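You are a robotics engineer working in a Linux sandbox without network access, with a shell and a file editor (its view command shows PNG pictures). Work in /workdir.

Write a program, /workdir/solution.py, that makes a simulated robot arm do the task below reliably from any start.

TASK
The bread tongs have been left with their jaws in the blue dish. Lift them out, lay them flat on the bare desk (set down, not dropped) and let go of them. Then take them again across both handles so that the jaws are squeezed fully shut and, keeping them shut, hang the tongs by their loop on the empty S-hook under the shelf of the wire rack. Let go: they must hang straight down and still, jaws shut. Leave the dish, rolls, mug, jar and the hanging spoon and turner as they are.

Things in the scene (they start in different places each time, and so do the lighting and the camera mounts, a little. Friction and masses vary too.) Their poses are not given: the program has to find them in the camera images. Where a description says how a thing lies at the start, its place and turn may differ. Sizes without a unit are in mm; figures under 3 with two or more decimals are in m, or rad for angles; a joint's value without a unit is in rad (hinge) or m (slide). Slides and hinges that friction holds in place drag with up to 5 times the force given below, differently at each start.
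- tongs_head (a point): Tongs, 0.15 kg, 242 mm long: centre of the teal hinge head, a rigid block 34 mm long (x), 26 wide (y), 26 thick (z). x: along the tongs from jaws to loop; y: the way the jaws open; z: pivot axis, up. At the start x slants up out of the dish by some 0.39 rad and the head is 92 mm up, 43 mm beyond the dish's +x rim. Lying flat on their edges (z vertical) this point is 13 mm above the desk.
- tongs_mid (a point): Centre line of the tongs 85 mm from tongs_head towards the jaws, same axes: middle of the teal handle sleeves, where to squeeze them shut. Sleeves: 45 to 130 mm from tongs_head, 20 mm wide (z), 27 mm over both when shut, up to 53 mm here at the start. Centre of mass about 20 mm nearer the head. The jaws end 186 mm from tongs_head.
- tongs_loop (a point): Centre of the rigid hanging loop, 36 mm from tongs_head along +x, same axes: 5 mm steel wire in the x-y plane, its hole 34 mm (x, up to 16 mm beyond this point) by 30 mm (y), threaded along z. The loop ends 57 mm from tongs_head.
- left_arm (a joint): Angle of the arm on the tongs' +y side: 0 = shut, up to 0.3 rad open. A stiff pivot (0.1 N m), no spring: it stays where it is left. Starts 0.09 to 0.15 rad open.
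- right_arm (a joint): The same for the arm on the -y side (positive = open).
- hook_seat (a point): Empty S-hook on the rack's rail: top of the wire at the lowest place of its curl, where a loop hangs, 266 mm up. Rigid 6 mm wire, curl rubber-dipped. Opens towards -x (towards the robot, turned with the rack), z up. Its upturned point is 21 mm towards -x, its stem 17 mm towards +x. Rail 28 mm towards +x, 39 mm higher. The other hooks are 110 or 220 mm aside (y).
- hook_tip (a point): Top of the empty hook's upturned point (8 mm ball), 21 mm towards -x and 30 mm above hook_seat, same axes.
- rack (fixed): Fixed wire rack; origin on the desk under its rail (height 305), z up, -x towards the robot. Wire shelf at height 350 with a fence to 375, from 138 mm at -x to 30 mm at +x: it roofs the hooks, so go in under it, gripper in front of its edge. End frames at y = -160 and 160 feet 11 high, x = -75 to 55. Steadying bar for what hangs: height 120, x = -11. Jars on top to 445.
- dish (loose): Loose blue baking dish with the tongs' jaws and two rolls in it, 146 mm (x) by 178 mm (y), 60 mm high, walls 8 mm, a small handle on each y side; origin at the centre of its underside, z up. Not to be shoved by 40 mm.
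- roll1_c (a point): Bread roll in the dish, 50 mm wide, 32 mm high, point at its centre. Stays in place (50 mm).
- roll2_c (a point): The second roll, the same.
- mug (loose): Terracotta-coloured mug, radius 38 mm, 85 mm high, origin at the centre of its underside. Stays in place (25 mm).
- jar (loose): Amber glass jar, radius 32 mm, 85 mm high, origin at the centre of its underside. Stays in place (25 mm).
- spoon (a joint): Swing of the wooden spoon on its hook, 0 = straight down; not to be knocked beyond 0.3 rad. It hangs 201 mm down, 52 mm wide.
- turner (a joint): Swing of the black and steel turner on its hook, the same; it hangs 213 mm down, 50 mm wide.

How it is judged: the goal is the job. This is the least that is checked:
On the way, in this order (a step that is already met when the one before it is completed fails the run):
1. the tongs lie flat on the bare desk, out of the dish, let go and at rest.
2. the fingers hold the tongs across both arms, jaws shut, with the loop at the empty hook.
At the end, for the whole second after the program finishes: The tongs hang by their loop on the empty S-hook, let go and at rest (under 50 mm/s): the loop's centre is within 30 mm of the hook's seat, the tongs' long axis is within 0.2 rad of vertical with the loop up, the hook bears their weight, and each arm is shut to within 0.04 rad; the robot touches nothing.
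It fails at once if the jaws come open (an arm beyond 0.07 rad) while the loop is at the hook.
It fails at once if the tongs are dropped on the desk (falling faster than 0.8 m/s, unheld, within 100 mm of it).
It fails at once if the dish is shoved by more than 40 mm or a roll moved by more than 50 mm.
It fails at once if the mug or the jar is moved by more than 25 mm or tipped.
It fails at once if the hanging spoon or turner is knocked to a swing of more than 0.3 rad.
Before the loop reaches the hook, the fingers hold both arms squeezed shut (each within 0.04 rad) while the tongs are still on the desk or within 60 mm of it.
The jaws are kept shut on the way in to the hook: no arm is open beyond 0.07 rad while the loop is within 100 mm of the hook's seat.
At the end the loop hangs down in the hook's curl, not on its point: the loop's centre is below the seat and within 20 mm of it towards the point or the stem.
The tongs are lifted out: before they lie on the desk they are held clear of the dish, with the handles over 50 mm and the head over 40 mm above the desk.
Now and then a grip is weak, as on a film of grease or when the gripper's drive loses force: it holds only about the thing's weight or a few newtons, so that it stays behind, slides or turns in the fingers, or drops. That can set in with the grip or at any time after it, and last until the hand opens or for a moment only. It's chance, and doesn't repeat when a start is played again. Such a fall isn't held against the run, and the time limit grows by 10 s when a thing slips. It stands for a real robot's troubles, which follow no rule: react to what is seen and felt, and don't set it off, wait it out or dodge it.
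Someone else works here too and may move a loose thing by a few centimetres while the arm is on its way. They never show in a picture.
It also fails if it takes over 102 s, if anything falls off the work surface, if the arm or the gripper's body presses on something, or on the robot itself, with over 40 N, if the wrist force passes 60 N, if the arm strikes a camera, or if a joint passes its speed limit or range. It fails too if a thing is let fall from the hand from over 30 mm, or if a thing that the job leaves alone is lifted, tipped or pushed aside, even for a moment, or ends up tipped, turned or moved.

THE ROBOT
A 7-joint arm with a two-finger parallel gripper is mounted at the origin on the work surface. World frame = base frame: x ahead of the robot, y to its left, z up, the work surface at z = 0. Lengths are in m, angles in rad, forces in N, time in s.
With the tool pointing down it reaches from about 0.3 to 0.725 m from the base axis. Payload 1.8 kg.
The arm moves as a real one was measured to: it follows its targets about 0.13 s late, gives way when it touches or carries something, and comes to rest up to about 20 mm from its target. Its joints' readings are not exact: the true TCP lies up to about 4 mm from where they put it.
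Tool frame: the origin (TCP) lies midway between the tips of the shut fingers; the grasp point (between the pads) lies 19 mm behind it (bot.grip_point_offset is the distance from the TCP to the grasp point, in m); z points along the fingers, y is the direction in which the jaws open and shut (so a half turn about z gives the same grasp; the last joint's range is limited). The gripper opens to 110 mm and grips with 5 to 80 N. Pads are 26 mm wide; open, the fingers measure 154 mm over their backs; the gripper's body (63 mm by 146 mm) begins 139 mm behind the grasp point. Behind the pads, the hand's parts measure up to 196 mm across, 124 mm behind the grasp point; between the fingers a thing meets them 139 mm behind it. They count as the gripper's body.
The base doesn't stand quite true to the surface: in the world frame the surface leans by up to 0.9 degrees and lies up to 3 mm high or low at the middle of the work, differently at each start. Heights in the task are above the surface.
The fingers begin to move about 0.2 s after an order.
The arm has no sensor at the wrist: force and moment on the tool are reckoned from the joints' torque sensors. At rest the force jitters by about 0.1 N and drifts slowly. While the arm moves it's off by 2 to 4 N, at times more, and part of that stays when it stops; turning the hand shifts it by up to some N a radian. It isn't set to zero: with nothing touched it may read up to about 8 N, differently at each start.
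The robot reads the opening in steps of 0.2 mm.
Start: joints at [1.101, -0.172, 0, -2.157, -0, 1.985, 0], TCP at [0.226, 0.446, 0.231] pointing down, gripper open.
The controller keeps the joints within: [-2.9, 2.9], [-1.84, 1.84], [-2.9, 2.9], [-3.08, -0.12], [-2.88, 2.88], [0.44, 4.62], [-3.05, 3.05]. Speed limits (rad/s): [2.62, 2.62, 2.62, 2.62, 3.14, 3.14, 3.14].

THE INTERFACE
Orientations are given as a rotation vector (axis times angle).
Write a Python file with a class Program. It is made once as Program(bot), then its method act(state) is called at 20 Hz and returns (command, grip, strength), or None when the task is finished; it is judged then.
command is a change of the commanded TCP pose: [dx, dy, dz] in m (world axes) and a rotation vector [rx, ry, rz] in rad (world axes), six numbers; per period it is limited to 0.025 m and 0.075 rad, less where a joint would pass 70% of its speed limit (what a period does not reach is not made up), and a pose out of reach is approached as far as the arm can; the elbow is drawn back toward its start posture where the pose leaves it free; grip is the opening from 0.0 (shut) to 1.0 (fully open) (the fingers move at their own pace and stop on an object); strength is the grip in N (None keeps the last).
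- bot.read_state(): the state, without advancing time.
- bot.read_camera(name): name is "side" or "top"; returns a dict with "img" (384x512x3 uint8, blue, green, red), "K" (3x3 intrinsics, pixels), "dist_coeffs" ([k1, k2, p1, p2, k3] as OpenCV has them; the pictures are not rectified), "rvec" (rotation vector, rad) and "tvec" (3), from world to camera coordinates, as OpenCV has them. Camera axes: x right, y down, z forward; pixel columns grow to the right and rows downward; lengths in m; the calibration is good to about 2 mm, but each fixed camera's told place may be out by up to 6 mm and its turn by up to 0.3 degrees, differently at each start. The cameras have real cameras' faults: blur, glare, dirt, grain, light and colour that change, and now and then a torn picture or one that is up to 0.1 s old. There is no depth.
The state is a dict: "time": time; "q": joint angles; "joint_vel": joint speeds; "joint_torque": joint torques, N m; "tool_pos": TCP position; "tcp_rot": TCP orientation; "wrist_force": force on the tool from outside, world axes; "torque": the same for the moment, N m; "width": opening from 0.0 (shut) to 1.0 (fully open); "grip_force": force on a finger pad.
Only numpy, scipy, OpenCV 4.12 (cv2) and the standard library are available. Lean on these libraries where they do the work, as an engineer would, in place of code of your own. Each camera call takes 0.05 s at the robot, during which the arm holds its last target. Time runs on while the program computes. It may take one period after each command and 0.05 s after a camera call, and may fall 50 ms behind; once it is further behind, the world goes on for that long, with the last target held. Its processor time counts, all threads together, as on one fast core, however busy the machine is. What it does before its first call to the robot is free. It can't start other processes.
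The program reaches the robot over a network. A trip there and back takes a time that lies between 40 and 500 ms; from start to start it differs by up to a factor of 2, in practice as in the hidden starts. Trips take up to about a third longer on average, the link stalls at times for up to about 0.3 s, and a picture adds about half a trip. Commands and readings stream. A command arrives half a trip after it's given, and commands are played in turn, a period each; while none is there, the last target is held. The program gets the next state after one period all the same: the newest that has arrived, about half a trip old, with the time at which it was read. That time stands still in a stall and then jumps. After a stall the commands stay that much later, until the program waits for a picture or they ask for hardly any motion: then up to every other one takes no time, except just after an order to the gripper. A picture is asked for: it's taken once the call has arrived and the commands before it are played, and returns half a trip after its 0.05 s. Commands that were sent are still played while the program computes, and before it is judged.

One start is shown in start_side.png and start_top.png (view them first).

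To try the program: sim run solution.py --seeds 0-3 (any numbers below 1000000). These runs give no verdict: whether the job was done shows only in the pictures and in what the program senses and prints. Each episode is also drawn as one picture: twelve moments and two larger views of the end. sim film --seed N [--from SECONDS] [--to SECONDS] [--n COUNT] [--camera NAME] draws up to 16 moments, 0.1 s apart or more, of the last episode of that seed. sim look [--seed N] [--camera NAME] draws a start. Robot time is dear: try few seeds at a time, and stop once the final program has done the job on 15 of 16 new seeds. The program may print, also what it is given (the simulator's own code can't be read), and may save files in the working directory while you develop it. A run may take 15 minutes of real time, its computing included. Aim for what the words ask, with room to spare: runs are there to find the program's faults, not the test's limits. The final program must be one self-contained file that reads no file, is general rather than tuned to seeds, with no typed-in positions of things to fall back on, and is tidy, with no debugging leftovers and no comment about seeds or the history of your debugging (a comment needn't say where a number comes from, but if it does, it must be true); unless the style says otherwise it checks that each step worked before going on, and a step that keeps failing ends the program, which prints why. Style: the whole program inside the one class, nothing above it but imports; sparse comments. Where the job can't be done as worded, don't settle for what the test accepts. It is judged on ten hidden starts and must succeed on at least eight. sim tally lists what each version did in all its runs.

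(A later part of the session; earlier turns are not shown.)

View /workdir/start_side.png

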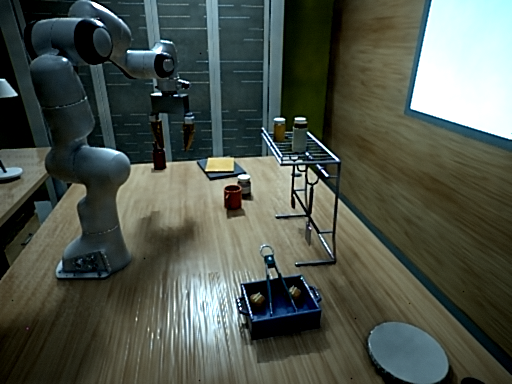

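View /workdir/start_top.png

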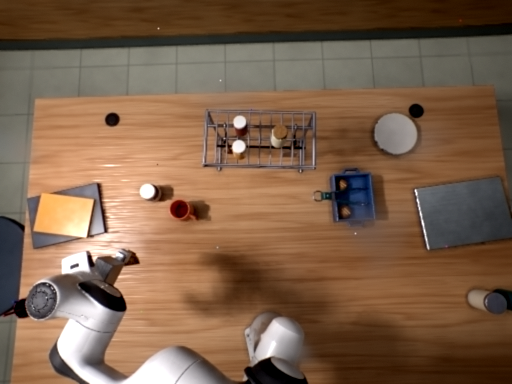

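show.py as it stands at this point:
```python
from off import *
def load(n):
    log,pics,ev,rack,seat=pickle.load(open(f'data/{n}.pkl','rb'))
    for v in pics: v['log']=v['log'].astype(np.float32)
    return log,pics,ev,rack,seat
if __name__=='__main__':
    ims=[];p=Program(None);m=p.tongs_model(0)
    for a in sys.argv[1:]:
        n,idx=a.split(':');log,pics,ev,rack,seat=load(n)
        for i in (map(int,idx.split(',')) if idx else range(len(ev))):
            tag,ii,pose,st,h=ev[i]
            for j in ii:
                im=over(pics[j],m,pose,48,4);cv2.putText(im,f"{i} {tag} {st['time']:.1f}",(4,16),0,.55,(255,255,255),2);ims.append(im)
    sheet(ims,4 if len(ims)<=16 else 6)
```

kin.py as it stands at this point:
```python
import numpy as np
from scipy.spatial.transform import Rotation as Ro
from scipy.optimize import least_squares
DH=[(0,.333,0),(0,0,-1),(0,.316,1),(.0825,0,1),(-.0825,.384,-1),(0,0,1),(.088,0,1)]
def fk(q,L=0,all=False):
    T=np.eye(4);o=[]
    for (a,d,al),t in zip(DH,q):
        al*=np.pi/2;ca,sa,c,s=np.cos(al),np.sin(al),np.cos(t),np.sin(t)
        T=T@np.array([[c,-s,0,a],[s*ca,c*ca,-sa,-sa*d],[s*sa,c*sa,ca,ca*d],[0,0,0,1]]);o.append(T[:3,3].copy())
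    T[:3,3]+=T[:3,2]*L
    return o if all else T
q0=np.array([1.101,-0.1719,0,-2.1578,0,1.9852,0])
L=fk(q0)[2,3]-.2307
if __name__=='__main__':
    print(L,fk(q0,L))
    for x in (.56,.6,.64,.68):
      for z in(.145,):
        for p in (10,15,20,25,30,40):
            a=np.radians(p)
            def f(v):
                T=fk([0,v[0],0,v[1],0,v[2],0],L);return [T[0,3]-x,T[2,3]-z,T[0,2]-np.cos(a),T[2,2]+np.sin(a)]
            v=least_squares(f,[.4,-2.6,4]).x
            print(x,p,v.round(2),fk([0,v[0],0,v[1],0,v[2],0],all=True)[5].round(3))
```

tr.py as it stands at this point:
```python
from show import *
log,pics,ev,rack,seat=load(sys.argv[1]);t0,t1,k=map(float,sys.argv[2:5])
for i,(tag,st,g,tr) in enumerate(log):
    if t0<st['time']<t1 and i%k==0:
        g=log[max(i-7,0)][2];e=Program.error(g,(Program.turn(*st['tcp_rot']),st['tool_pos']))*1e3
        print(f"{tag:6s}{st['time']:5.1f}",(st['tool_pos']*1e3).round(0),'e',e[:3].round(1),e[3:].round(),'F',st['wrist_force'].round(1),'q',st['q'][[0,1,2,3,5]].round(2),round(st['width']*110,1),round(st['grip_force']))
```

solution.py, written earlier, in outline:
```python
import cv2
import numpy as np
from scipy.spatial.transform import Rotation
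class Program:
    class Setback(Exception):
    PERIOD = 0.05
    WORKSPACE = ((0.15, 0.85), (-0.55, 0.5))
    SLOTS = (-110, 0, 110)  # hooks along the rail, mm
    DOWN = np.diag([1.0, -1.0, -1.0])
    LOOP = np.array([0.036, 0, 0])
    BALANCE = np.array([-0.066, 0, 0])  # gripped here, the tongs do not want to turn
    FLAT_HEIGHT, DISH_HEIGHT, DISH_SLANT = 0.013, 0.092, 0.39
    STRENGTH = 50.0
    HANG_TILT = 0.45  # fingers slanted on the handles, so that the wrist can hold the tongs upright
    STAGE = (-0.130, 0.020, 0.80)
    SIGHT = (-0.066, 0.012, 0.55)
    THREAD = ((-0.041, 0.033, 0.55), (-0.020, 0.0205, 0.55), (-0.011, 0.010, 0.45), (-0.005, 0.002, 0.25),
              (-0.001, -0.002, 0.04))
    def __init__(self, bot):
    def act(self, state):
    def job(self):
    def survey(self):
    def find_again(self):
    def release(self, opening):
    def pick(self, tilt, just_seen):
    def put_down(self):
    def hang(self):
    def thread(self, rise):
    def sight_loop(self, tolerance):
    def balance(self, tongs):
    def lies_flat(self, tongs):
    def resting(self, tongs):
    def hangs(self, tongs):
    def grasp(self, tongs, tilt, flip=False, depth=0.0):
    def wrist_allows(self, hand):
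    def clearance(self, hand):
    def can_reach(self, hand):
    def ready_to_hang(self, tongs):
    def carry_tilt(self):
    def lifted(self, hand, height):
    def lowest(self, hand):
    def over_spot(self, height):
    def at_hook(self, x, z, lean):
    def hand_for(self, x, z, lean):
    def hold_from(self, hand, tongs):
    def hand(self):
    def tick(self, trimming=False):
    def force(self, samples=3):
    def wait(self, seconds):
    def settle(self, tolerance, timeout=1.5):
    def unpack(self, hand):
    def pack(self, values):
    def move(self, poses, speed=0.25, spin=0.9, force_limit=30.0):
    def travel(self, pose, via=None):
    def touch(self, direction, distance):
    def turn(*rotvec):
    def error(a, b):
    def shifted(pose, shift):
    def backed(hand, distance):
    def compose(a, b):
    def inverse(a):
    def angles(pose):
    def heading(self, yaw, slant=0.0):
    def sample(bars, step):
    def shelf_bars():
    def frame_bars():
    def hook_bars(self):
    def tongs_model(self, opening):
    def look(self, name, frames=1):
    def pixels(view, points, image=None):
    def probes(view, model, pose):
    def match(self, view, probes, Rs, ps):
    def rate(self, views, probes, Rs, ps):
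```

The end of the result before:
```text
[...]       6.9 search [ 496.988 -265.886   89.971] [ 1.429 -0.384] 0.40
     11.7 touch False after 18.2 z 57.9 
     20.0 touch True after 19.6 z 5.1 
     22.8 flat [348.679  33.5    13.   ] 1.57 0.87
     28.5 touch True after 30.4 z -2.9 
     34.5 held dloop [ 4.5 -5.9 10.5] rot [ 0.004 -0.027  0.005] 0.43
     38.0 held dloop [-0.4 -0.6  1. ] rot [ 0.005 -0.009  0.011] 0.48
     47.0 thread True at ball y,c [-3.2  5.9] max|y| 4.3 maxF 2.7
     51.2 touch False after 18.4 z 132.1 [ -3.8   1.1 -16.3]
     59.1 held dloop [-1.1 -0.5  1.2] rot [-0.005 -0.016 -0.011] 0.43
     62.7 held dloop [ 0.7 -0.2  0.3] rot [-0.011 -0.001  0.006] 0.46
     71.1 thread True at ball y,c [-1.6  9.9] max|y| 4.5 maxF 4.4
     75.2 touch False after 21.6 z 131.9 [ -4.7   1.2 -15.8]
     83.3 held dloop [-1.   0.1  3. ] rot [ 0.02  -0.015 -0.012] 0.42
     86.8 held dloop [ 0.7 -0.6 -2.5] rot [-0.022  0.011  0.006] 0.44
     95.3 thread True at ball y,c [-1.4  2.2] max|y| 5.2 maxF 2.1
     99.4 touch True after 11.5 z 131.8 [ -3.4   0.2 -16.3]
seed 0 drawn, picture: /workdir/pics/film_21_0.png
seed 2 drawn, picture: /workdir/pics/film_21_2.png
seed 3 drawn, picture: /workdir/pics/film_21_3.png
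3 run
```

```bash
cd /workdir; cat > ik.py <<'E'
from show import *
from kin import DH,q0,L
lo=np.array([-2.9,-1.84,-2.9,-3.08,-2.88,.44,-3.05]);hi=np.array([2.9,1.84,2.9,-.12,2.88,4.62,3.05]);vm=np.array([2.62]*4+[3.14]*3)*.7*.05
def FJ(q):
    T=np.eye(4);Z=[];O=[]
    for (a,d,al),t in zip(DH,q):
        al*=np.pi/2;ca,sa,c,s=np.cos(al),np.sin(al),np.cos(t),np.sin(t)
        T=T@np.array([[c,-s,0,a],[s*ca,c*ca,-sa,-sa*d],[s*sa,c*sa,ca,ca*d],[0,0,0,1]]);Z.append(T[:3,2]);O.append(T[:3,3])
    p=T[:3,3]+L*T[:3,2];Z=np.array(Z)
    return (T[:3,:3],p),np.vstack([np.cross(Z,p-np.array(O)).T,Z.T])
def step(q,d,w):
    (R,p),J=FJ(q);tgt=(Program.turn(*d[3:])@R,p+d[:3]);n=q.copy()
    n+=(np.eye(7)-np.linalg.pinv(J)@J)@(w*(q0-q))
    for _ in range(2):
        P,J=FJ(n);n+=J.T@np.linalg.solve(J@J.T+1e-4*np.eye(6),Program.error(P,tgt));n=n.clip(lo,hi)
    f=np.abs((n-q)/vm).max()
    return q+(n-q)/max(f,1),f
if __name__=='__main__':
  for name in('r_618_145','r_642_69','r_651_77'):
    log=load(name)[0];C=[(Program.turn(*l[3][3:])@l[2][0],l[2][1]+l[3][:3]) for l in log];D=[Program.error(a,b) for a,b in zip(C,C[1:])];Q=np.array([l[1]['q'] for l in log])
    for w in ([0,0,.1,0,0,0,0],[0,0,.05,0,0,0,0],[0,0,.2,0,0,0,0],[.05]*7,[.005,.005,.1,.005,.005,.005,.005],[0,0,.1,0,.02,0,0]):
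        q=q0.copy();S=[]
        for d in D: q,f=step(q,d,np.array(w));S.append(q)
        e=np.array(S)[:-7]-Q[8:];print(name,w,np.sqrt((e**2).mean(0)).round(2))
E
python3 ik.py; python3 tr.py r_602_72 46 52 5
```

```text
r_618_145 [0, 0, 0.1, 0, 0, 0, 0] [0.53 0.42 0.28 0.14 0.23 0.38 0.66]
r_618_145 [0, 0, 0.05, 0, 0, 0, 0] [0.45 0.38 0.27 0.11 0.23 0.36 0.46]
r_618_145 [0, 0, 0.2, 0, 0, 0, 0] [0.72 0.27 0.73 0.11 1.02 0.49 0.82]
r_618_145 [0.05, 0.05, 0.05, 0.05, 0.05, 0.05, 0.05] [1.   0.73 0.83 0.03 0.6  0.12 0.4 ]
r_618_145 [0.005, 0.005, 0.1, 0.005, 0.005, 0.005, 0.005] [0.47 0.38 0.32 0.11 0.26 0.37 0.49]
r_618_145 [0, 0, 0.1, 0, 0.02, 0, 0] [0.54 0.42 0.26 0.14 0.18 0.38 0.63]
r_642_69 [0, 0, 0.1, 0, 0, 0, 0] [0.2  0.05 0.23 0.04 0.11 0.04 0.07]
r_642_69 [0, 0, 0.05, 0, 0, 0, 0] [2.39 1.55 1.02 0.59 1.63 1.74 1.04]
r_642_69 [0, 0, 0.2, 0, 0, 0, 0] [0.27 0.06 0.3  0.04 0.14 0.04 0.09]
r_642_69 [0.05, 0.05, 0.05, 0.05, 0.05, 0.05, 0.05] [0.84 0.54 0.81 0.05 0.54 0.1  0.37]
r_642_69 [0.005, 0.005, 0.1, 0.005, 0.005, 0.005, 0.005] [0.21 0.05 0.25 0.04 0.12 0.03 0.08]
r_642_69 [0, 0, 0.1, 0, 0.02, 0, 0] [0.2  0.05 0.22 0.04 0.1  0.04 0.07]
r_651_77 [0, 0, 0.1, 0, 0, 0, 0] [0.73 0.42 0.7  0.04 0.3  0.07 0.4 ]
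r_651_77 [0, 0, 0.05, 0, 0, 0, 0] [2.86 1.36 1.11 1.2  2.26 2.17 0.86]
r_651_77 [0, 0, 0.2, 0, 0, 0, 0] [0.77 0.42 0.75 0.03 0.3  0.07 0.39]
r_651_77 [0.05, 0.05, 0.05, 0.05, 0.05, 0.05, 0.05] [1.26 0.72 1.16 0.12 1.18 0.54 0.95]
r_651_77 [0.005, 0.005, 0.1, 0.005, 0.005, 0.005, 0.005] [0.75 0.42 0.73 0.04 0.31 0.07 0.4 ]
r_651_77 [0, 0, 0.1, 0, 0.02, 0, 0] [0.74 0.42 0.72 0.03 0.29 0.07 0.4 ]
Traceback (most recent call last):
  File "/workdir/tr.py", line 2, in <module>
    log,pics,ev,rack,seat=load(sys.argv[1]);t0,t1,k=map(float,sys.argv[2:5])
                          ~~~~^^^^^^^^^^^^^
  File "/workdir/show.py", line 3, in load
    log,pics,ev,rack,seat=pickle.load(open(f'data/{n}.pkl','rb'))
                                      ~~~~^^^^^^^^^^^^^^^^^^^^^^
FileNotFoundError: [Errno 2] No such file or directory: 'data/r_602_72.pkl'
```

```bash
cd /workdir; cat > ik2.py <<'E'
from ik import *
from kin import fk
X=[];Y=[];T=[]
for name in('r_618_145','r_642_69','r_651_77'):
    log=load(name)[0];Q=np.array([l[1]['q'] for l in log]);t=np.array([l[1]['time'] for l in log])
    for i in range(0,len(Q)-5,2):
        if not .19<t[i+4]-t[i]<.21: continue
        q=Q[i+2];J=FJ(q)[1];n=np.linalg.svd(J)[2][-1]
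        X.append(n*(q0-q));Y.append(n@(Q[i+4]-Q[i])/4);T.append((name,t[i],q,n,(Q[i+4]-Q[i])/4))
X=np.array(X);Y=np.array(Y);w=np.linalg.lstsq(X,Y,rcond=None)[0];print(w,Y.std(),(Y-X@w).std())
for (nm,t,q,n,d),y in list(zip(T,Y))[::9]:
    if nm=='r_618_145': s=np.sign(n[0]);print(round(t,1),q.round(2),(n*s).round(2),round(y*s*20,3))
E
python3 ik2.py
```

```text
[-0.002  0.039  0.032 -0.102  0.002  0.008 -0.002] 0.008969527406246909 0.0046242908009196245
2.4 [ 1.1  -0.17 -0.   -2.16 -0.    1.99 -0.  ] [ 0.72 -0.   -0.68  0.   -0.13 -0.    0.1 ] -0.0
3.3 [ 0.99 -0.47 -0.16 -2.47 -0.03  2.02 -0.31] [ 0.68 -0.05 -0.61  0.   -0.31 -0.01  0.27] -0.067
4.2 [ 0.64 -0.79 -0.48 -2.71 -0.19  2.   -0.94] [ 0.57 -0.21 -0.51  0.02 -0.45 -0.08  0.4 ] -0.312
5.1 [ 0.42 -0.59 -0.88 -2.49 -0.18  2.   -1.71] [ 0.54 -0.35 -0.47  0.02 -0.46 -0.08  0.39] -0.524
6.0 [ 0.01  0.39 -0.96 -1.77  0.54  1.69 -2.67] [ 0.52  0.29 -0.68  0.03  0.33 -0.16 -0.22] -0.569
7.9 [-0.49  0.62 -0.5  -1.44  0.49  1.63 -2.7 ] [ 0.5   0.17 -0.71  0.03  0.39 -0.14 -0.21] -0.376
8.8 [-0.6   0.57 -0.3  -1.58  0.4   1.77 -2.66] [ 0.56  0.1  -0.7   0.03  0.36 -0.11 -0.21] -0.253
9.7 [-0.7   0.54 -0.17 -1.61  0.34  1.81 -2.61] [ 0.57  0.06 -0.7   0.02  0.35 -0.09 -0.21] -0.161
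10.6 [-0.76  0.54 -0.09 -1.63  0.3   1.85 -2.59] [ 0.58  0.03 -0.7   0.02  0.35 -0.08 -0.21] -0.105
11.5 [-0.81  0.54 -0.03 -1.65  0.28  1.87 -2.58] [ 0.58  0.01 -0.7   0.02  0.35 -0.07 -0.22] -0.068
12.4 [-0.84  0.54  0.   -1.65  0.26  1.87 -2.57] [ 0.58  0.   -0.7   0.02  0.35 -0.07 -0.22] -0.045
13.3 [-0.86  0.44  0.02 -1.62  0.24  1.77 -2.53] [ 0.6  -0.   -0.72  0.01  0.29 -0.06 -0.18] -0.028
15.0 [-0.87  0.42  0.05 -1.62  0.23  1.73 -2.5 ] [ 0.61 -0.01 -0.73  0.01  0.27 -0.05 -0.17] -0.114
15.9 [-0.66 -0.17  0.21 -2.44  0.22  2.15 -2.18] [ 0.7   0.02 -0.69 -0.01 -0.14  0.02  0.11] 0.104
17.7 [-0.35 -0.47  0.35 -2.77  0.22  2.29 -1.75] [ 0.6   0.09 -0.63 -0.02 -0.39  0.06  0.29] 0.013
18.6 [-0.3  -0.33  0.33 -2.86  0.18  2.54 -1.7 ] [ 0.58  0.06 -0.66 -0.01 -0.39  0.04  0.28] 0.087
19.5 [-0.26 -0.27  0.3  -2.86  0.15  2.6  -1.67] [ 0.6   0.05 -0.67 -0.01 -0.36  0.03  0.25] 0.065
20.4 [-0.24 -0.23  0.26 -2.86  0.12  2.64 -1.65] [ 0.61  0.03 -0.68 -0.01 -0.33  0.02  0.23] 0.056
21.3 [-0.22 -0.19  0.24 -2.86  0.09  2.68 -1.64] [ 0.62  0.03 -0.69 -0.   -0.3   0.01  0.21] 0.046
22.2 [-0.19 -0.19  0.21 -2.86  0.09  2.69 -1.63] [ 0.62  0.02 -0.69 -0.   -0.29  0.01  0.21] 0.041
23.1 [-0.15 -0.35  0.16 -2.81  0.09  2.46 -1.63] [ 0.6   0.03 -0.66 -0.01 -0.37  0.02  0.27] 0.042
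24.9 [-0.08 -0.35  0.53 -2.67 -0.28  2.18 -0.98] [ 0.64  0.13 -0.65  0.02 -0.29 -0.07  0.23] 0.007
25.8 [-0.06 -0.21  0.41 -2.72 -0.47  2.3  -0.88] [ 0.67  0.07 -0.69  0.02 -0.2  -0.07  0.15] 0.212
26.7 [-0.03 -0.14  0.33 -2.74 -0.57  2.37 -0.81] [ 0.69  0.04 -0.7   0.01 -0.13 -0.05  0.1 ] 0.121
27.6 [ 0.04 -0.14  0.26 -2.75 -0.59  2.38 -0.79] [ 0.69  0.03 -0.71  0.01 -0.13 -0.05  0.09] 0.091
28.5 [ 0.08 -0.1   0.21 -2.75 -0.64  2.41 -0.74] [ 0.7   0.02 -0.71  0.01 -0.09 -0.04  0.06] 0.075
29.4 [ 0.12 -0.07  0.17 -2.75 -0.68  2.43 -0.71] [ 0.7   0.01 -0.71  0.01 -0.06 -0.03  0.04] 0.065
30.3 [ 0.15 -0.06  0.13 -2.75 -0.69  2.43 -0.7 ] [ 0.7   0.01 -0.71  0.01 -0.06 -0.03  0.04] 0.041
31.2 [ 0.18 -0.09  0.11 -2.74 -0.65  2.4  -0.73] [ 0.7   0.01 -0.71  0.01 -0.08 -0.04  0.06] 0.035
32.1 [ 0.22 -0.3   0.1  -2.72 -0.51  2.21 -0.89] [ 0.67  0.03 -0.68  0.02 -0.22 -0.09  0.17] -0.013
33.0 [ 0.23 -0.49  0.1  -2.67 -0.31  2.15 -0.61] [ 0.64  0.04 -0.63  0.02 -0.34 -0.09  0.27] 0.071
33.9 [ 0.2  -0.61  0.13 -2.71 -0.04  2.32 -0.02] [ 0.57  0.04 -0.57  0.   -0.47 -0.01  0.35] 0.056
35.7 [ 0.2  -0.65  0.13 -2.75  0.03  2.39  0.18] [ 0.54  0.04 -0.55 -0.   -0.51  0.01  0.38] 0.005
36.6 [ 0.2  -0.62  0.12 -2.85  0.    2.7   0.21] [ 0.42  0.03 -0.5  -0.   -0.62  0.    0.43] 0.107
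37.5 [ 0.1  -0.45  0.2  -2.87 -0.09  3.01  0.28] [ 0.26  0.03 -0.42  0.01 -0.71 -0.01  0.51] 0.022
39.3 [ 0.08 -0.43  0.21 -2.85 -0.12  3.02  0.3 ] [ 0.28  0.03 -0.43  0.01 -0.7  -0.02  0.5 ] 0.007
40.2 [ 0.08 -0.4   0.2  -2.77 -0.12  2.96  0.3 ] [ 0.37  0.03 -0.48  0.01 -0.64 -0.02  0.47] 0.018
41.1 [ 0.1  -0.38  0.18 -2.74 -0.12  2.93  0.3 ] [ 0.41  0.03 -0.51  0.01 -0.61 -0.02  0.44] 0.028
42.0 [ 0.11 -0.38  0.17 -2.74 -0.13  2.93  0.3 ] [ 0.41  0.03 -0.51  0.02 -0.61 -0.02  0.44] 0.02
42.9 [ 0.1  -0.31  0.17 -2.7  -0.17  2.96  0.3 ] [ 0.46  0.03 -0.55  0.02 -0.57 -0.03  0.41] 0.065
43.8 [-0.12 -0.23  0.34 -2.7  -0.35  3.13  0.48] [ 0.32  0.04 -0.44  0.04 -0.66 -0.04  0.51] -0.065
44.7 [-0.78 -0.22  1.01 -2.75 -0.3   3.41  0.51] [ 0.31  0.08 -0.13 -0.05  0.71 -0.02 -0.61] 0.214
45.6 [-1.39 -0.25  1.66 -2.79 -0.09  3.7   0.37] [ 0.09 -0.31 -0.27  0.02 -0.62  0.02  0.66] -0.057
46.5 [-1.64 -0.6   1.92 -2.77 -0.11  4.01  0.66] [ 0.27 -0.43 -0.39  0.02 -0.41  0.04  0.64] 0.285
47.4 [-1.67 -0.75  1.93 -2.73 -0.15  4.08  0.81] [ 0.25 -0.48 -0.37  0.03 -0.35  0.06  0.66] 0.103
48.3 [-1.67 -0.79  1.91 -2.73 -0.17  4.1   0.86] [ 0.24 -0.5  -0.35  0.03 -0.34  0.07  0.67] 0.088
49.2 [-1.67 -0.85  1.92 -2.72 -0.17  4.14  0.91] [ 0.24 -0.51 -0.34  0.03 -0.31  0.08  0.68] 0.05
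50.1 [-1.68 -0.86  1.91 -2.71 -0.18  4.15  0.92] [ 0.23 -0.52 -0.34  0.03 -0.31  0.08  0.68] 0.002
51.0 [-1.58 -0.85  1.83 -2.77 -0.2   4.14  0.92] [ 0.18 -0.54 -0.29  0.03 -0.33  0.09  0.69] 0.166
51.9 [-0.51 -0.4   0.61 -2.81 -0.94  3.38  1.04] [ 0.28  0.03 -0.15 -0.13  0.69 -0.06 -0.64] 0.319
52.8 [ 0.39 -0.4  -0.18 -2.77 -0.61  2.94  0.65] [ 0.46 -0.02 -0.53  0.06 -0.56 -0.11  0.41] -0.087
53.7 [ 0.36 -0.4  -0.13 -2.78 -0.53  2.94  0.6 ] [ 0.45 -0.01 -0.53  0.05 -0.58 -0.09  0.42] -0.122
```

```bash
cd /workdir; cat > ik3.py <<'E'
from ik import *
import solution,itertools
class B:
    def read_state(s): return dict(tcp_rot=[np.pi,0,0],tool_pos=np.zeros(3),wrist_force=np.zeros(3),time=0,width=.22)
p=solution.Program(B());w=np.array([0,.01,.035,0,0,0,0])
p.hold=p.inverse(p.grasp((np.eye(3),np.zeros(3)),p.HANG_TILT,False,.005))
def run(q,poses,hold=0,**k):
    n=len(p.goals);list(p.move(poses,**k));G=p.goals[n-1:]+[p.goal]*hold;Q=[];F=[];E=[]
    for g in G:
        q,f=step(q,Program.error(FJ(q)[0],g),w);Q.append(q);F.append(f);E.append(np.linalg.norm(FJ(q)[0][1]-g[1]))
    return q,np.array(Q),max(F),max(E)
for blend in(0,.5,1):
  R=[]
  for x,y,yaw in itertools.product((.6,.68),(-.12,0,.1,.22),(-.28,-.1,.15)):
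    p.seat=(p.heading(yaw),np.array([x,y,.266]));tw=np.clip(blend*(np.arctan2(y,x)-yaw),-.35,.35)
    def H(a,b,l):
        Rr=p.heading(tw)@p.seat[0]@p.heading(0,np.pi/2-l);return p.compose((Rr,p.seat[1]+p.seat[0]@(a,0,b)-Rr@p.LOOP),p.inverse(p.hold))
    q=np.array([.2,-.2,.1,-2.72,-.55,2.3,-.85]);p.goal=FJ(q)[0];p.goals=[p.goal]
    q,*_=run(q,[H(*p.STAGE)],25);q,*_=run(q,[H(*p.SIGHT)],25,speed=.08,spin=.4);q,*_=run(q,[H(*p.THREAD[0])],20,speed=.04)
    q,Q,f,e=run(q,[H(*t) for t in p.THREAD[1:]],40,speed=.022,spin=.2)
    R.append((f,e*1e3,abs(Q[:,4]).max(),abs(Q[:,2]).max()));print(blend,x,y,yaw,'f %.2f e %.1f'%(f,e*1e3),q.round(1))
  print(np.mean(R,0),np.max(R,0))
E
python3 ik3.py
```

```text
0 0.6 -0.12 -0.28 f 0.40 e 0.0 [-0.4  0.3  0.3 -2.8  0.2  4.2 -0.1]
0 0.6 -0.12 -0.1 f 0.48 e 0.0 [ 0.   0.3 -0.4 -2.8 -0.3  4.2  0.1]
0 0.6 -0.12 0.15 f 0.35 e 0.0 [-0.3 -0.1 -0.1 -2.6  2.3  2.6 -2.6]
0 0.6 0 -0.28 f 0.57 e 0.0 [ 0.  -0.1  0.1 -2.6 -2.4  2.6  2.7]
0 0.6 0 -0.1 f 0.45 e 0.0 [-0.2  0.2  0.4 -2.9  0.3  4.2 -0.1]
0 0.6 0 0.15 f 0.45 e 0.0 [ 1.7 -1.  -1.7 -2.9  0.3  4.1 -1.1]
0 0.6 0.1 -0.28 f 0.24 e 0.0 [ 0.3 -0.1  0.1 -2.6 -2.1  2.5  2.5]
0 0.6 0.1 -0.1 f 0.61 e 0.0 [ 0.2 -0.1  0.1 -2.6 -2.5  2.6  2.7]
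0 0.6 0.1 0.15 f 0.19 e 0.0 [ 0.1  0.2  0.  -2.8  0.   4.2 -0. ]
0 0.6 0.22 -0.28 f 0.16 e 0.0 [ 0.6  0.1  0.  -2.4 -1.8  2.3  2.4]
0 0.6 0.22 -0.1 f 0.23 e 0.0 [ 0.5  0.   0.  -2.5 -2.1  2.5  2.5]
0 0.6 0.22 0.15 f 0.71 e 0.0 [ 0.3 -0.   0.1 -2.5 -2.6  2.7  2.8]
0 0.68 -0.12 -0.28 f 0.78 e 0.0 [-0.2  0.1  0.1 -2.3 -2.8  2.7  2.9]
0 0.68 -0.12 -0.1 f 1.06 e 1.8 [ 0.   0.1 -0.2 -2.3  2.9  2.7 -3. ]
0 0.68 -0.12 0.15 f 0.31 e 0.0 [-0.2  0.1 -0.  -2.4  2.3  2.6 -2.6]
0 0.68 0 -0.28 f 0.36 e 0.0 [ 0.   0.1  0.  -2.4 -2.4  2.6  2.7]
0 0.68 0 -0.1 f 0.92 e 0.0 [-0.1  0.1  0.1 -2.4 -2.9  2.7  2.9]
0 0.68 0 0.15 f 0.64 e 0.0 [ 0.   0.1 -0.1 -2.4  2.7  2.7 -2.8]
0 0.68 0.1 -0.28 f 0.24 e 0.0 [ 0.3  0.1  0.  -2.4 -2.1  2.5  2.5]
0 0.68 0.1 -0.1 f 0.40 e 0.0 [ 0.2  0.1  0.  -2.4 -2.5  2.7  2.7]
0 0.68 0.1 0.15 f 0.34 e 0.1 [ 0.2  0.3 -0.  -2.6 -0.   4.   0. ]
0 0.68 0.22 -0.28 f 0.17 e 0.0 [ 0.6  0.2 -0.  -2.2 -1.8  2.4  2.4]
0 0.68 0.22 -0.1 f 0.24 e 0.0 [ 0.4  0.2  0.  -2.3 -2.1  2.6  2.5]
0 0.68 0.22 0.15 f 0.52 e 0.0 [ 0.3  0.2  0.1 -2.3 -2.7  2.7  2.8]
[0.45  0.087 1.871 0.376] [1.056 1.826 2.88  1.807]
0.5 0.6 -0.12 -0.28 f 0.25 e 0.0 [-0.3  0.2  0.1 -2.8  0.1  4.2 -0. ]
0.5 0.6 -0.12 -0.1 f 0.24 e 0.0 [-0.1  0.2 -0.1 -2.8 -0.1  4.2  0. ]
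0.5 0.6 -0.12 0.15 f 0.62 e 0.0 [ 1.5 -1.1 -1.7 -2.8  0.4  4.1 -1.3]
0.5 0.6 0 -0.28 f 0.48 e 0.0 [-1.7 -1.   1.7 -2.9 -0.3  4.1  1.1]
0.5 0.6 0 -0.1 f 0.24 e 0.0 [-0.1  0.2  0.2 -2.9  0.1  4.2 -0. ]
0.5 0.6 0 0.15 f 0.31 e 0.0 [ 0.1  0.2 -0.2 -2.9 -0.2  4.2  0.1]
0.5 0.6 0.1 -0.28 f 2.52 e 6.8 [-1.4 -1.2  1.6 -2.8 -0.4  4.1  1.5]
0.5 0.6 0.1 -0.1 f 0.50 e 0.0 [-1.5 -1.   1.7 -2.8 -0.3  4.1  1.1]
0.5 0.6 0.1 0.15 f 0.19 e 0.0 [ 0.2  0.2  0.  -2.8  0.   4.2 -0. ]
0.5 0.6 0.22 -0.28 f 0.34 e 0.0 [ 0.4 -0.   0.1 -2.5 -2.3  2.6  2.6]
0.5 0.6 0.22 -0.1 f 0.54 e 0.0 [ 0.4 -0.   0.1 -2.5 -2.6  2.7  2.8]
0.5 0.6 0.22 0.15 f 0.68 e 0.0 [-1.5 -1.   1.7 -2.7 -0.4  4.2  1.2]
0.5 0.68 -0.12 -0.28 f 2.26 e 4.1 [-0.6  0.1  0.4 -2.3 -2.9  2.8  3. ]
0.5 0.68 -0.12 -0.1 f 4.26 e 8.8 [ 0.4  0.1 -0.6 -2.3  2.9  2.8 -3. ]
0.5 0.68 -0.12 0.15 f 0.55 e 0.0 [-0.1  0.1 -0.1 -2.4  2.7  2.7 -2.8]
0.5 0.68 0 -0.28 f 0.66 e 0.0 [-0.   0.1  0.1 -2.4 -2.8  2.7  2.9]
0.5 0.68 0 -0.1 f 5.22 e 8.4 [-1.9 -1.2  1.7 -2.6 -0.5  4.2  1.4]
0.5 0.68 0 0.15 f 1.78 e 2.2 [ 0.2  0.1 -0.2 -2.4  2.9  2.7 -3. ]
0.5 0.68 0.1 -0.28 f 0.44 e 0.0 [ 0.2  0.1  0.  -2.4 -2.6  2.7  2.7]
0.5 0.68 0.1 -0.1 f 0.70 e 0.0 [ 0.1  0.1  0.1 -2.4 -2.8  2.7  2.9]
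0.5 0.68 0.1 0.15 f 0.17 e 0.0 [ 0.2  0.3 -0.  -2.6 -0.   4.   0. ]
0.5 0.68 0.22 -0.28 f 0.32 e 0.0 [ 0.4  0.2  0.  -2.3 -2.4  2.7  2.6]
0.5 0.68 0.22 -0.1 f 0.43 e 0.0 [ 0.3  0.2  0.  -2.3 -2.6  2.7  2.7]
0.5 0.68 0.22 0.15 f 0.81 e 0.4 [ 0.2  0.2  0.1 -2.3 -2.9  2.8  2.9]
[1.022 1.284 1.585 0.668] [5.219 8.768 2.88  1.862]
1 0.6 -0.12 -0.28 f 0.18 e 0.0 [-0.2  0.2  0.  -2.8  0.   4.2 -0. ]
1 0.6 -0.12 -0.1 f 0.18 e 0.0 [-0.2  0.2  0.  -2.8 -0.   4.2 -0. ]
1 0.6 -0.12 0.15 f 0.19 e 0.0 [-0.2  0.2 -0.  -2.8 -0.   4.2  0. ]
1 0.6 0 -0.28 f 0.19 e 0.0 [-0.   0.2  0.  -2.9  0.   4.2 -0. ]
1 0.6 0 -0.1 f 0.19 e 0.0 [-0.   0.2  0.  -2.9  0.   4.2 -0. ]
1 0.6 0 0.15 f 0.19 e 0.0 [ 0.   0.2 -0.  -2.9 -0.   4.2  0. ]
1 0.6 0.1 -0.28 f 2.13 e 2.5 [-1.6 -0.9  1.7 -2.8 -0.3  4.2  1.1]
1 0.6 0.1 -0.1 f 0.19 e 0.0 [ 0.1  0.2  0.  -2.8  0.   4.2 -0. ]
1 0.6 0.1 0.15 f 0.19 e 0.0 [ 0.2  0.2  0.  -2.8  0.   4.2 -0. ]
1 0.6 0.22 -0.28 f 0.39 e 0.0 [ 0.4 -0.   0.1 -2.5 -2.4  2.6  2.7]
1 0.6 0.22 -0.1 f 0.79 e 0.0 [-1.4 -1.   1.7 -2.7 -0.4  4.2  1.2]
1 0.6 0.22 0.15 f 0.17 e 0.0 [ 0.3  0.3  0.  -2.8  0.   4.1 -0. ]
1 0.68 -0.12 -0.28 f 0.26 e 0.1 [-0.2  0.3  0.  -2.6  0.   4.  -0. ]
1 0.68 -0.12 -0.1 f 0.16 e 0.0 [-0.2  0.3 -0.  -2.6 -0.   4.   0. ]
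1 0.68 -0.12 0.15 f 0.60 e 0.1 [-0.1  0.3 -0.1 -2.6 -0.   4.   0. ]
1 0.68 0 -0.28 f 0.29 e 0.0 [-0.   0.3  0.  -2.6  0.   4.  -0. ]
1 0.68 0 -0.1 f 0.16 e 0.0 [-0.   0.3  0.  -2.6  0.   4.  -0. ]
1 0.68 0 0.15 f 0.16 e 0.0 [ 0.   0.3 -0.  -2.6 -0.   4.   0. ]
1 0.68 0.1 -0.28 f 0.98 e 1.8 [-0.   0.1  0.2 -2.4 -2.9  2.7  3. ]
1 0.68 0.1 -0.1 f 0.38 e 0.1 [ 0.1  0.3  0.  -2.6  0.   4.  -0. ]
1 0.68 0.1 0.15 f 0.16 e 0.0 [ 0.1  0.3 -0.  -2.6 -0.   4.   0. ]
1 0.68 0.22 -0.28 f 0.38 e 0.0 [ 0.3  0.2  0.  -2.3 -2.5  2.7  2.7]
1 0.68 0.22 -0.1 f 0.95 e 1.9 [ 0.   0.2  0.3 -2.3 -2.9  2.8  2.9]
1 0.68 0.22 0.15 f 0.70 e 0.4 [ 0.4  0.4 -0.  -2.5 -0.   4.   0. ]
[0.423 0.288 0.533 0.252] [2.134 2.495 2.88  1.91 ]
```

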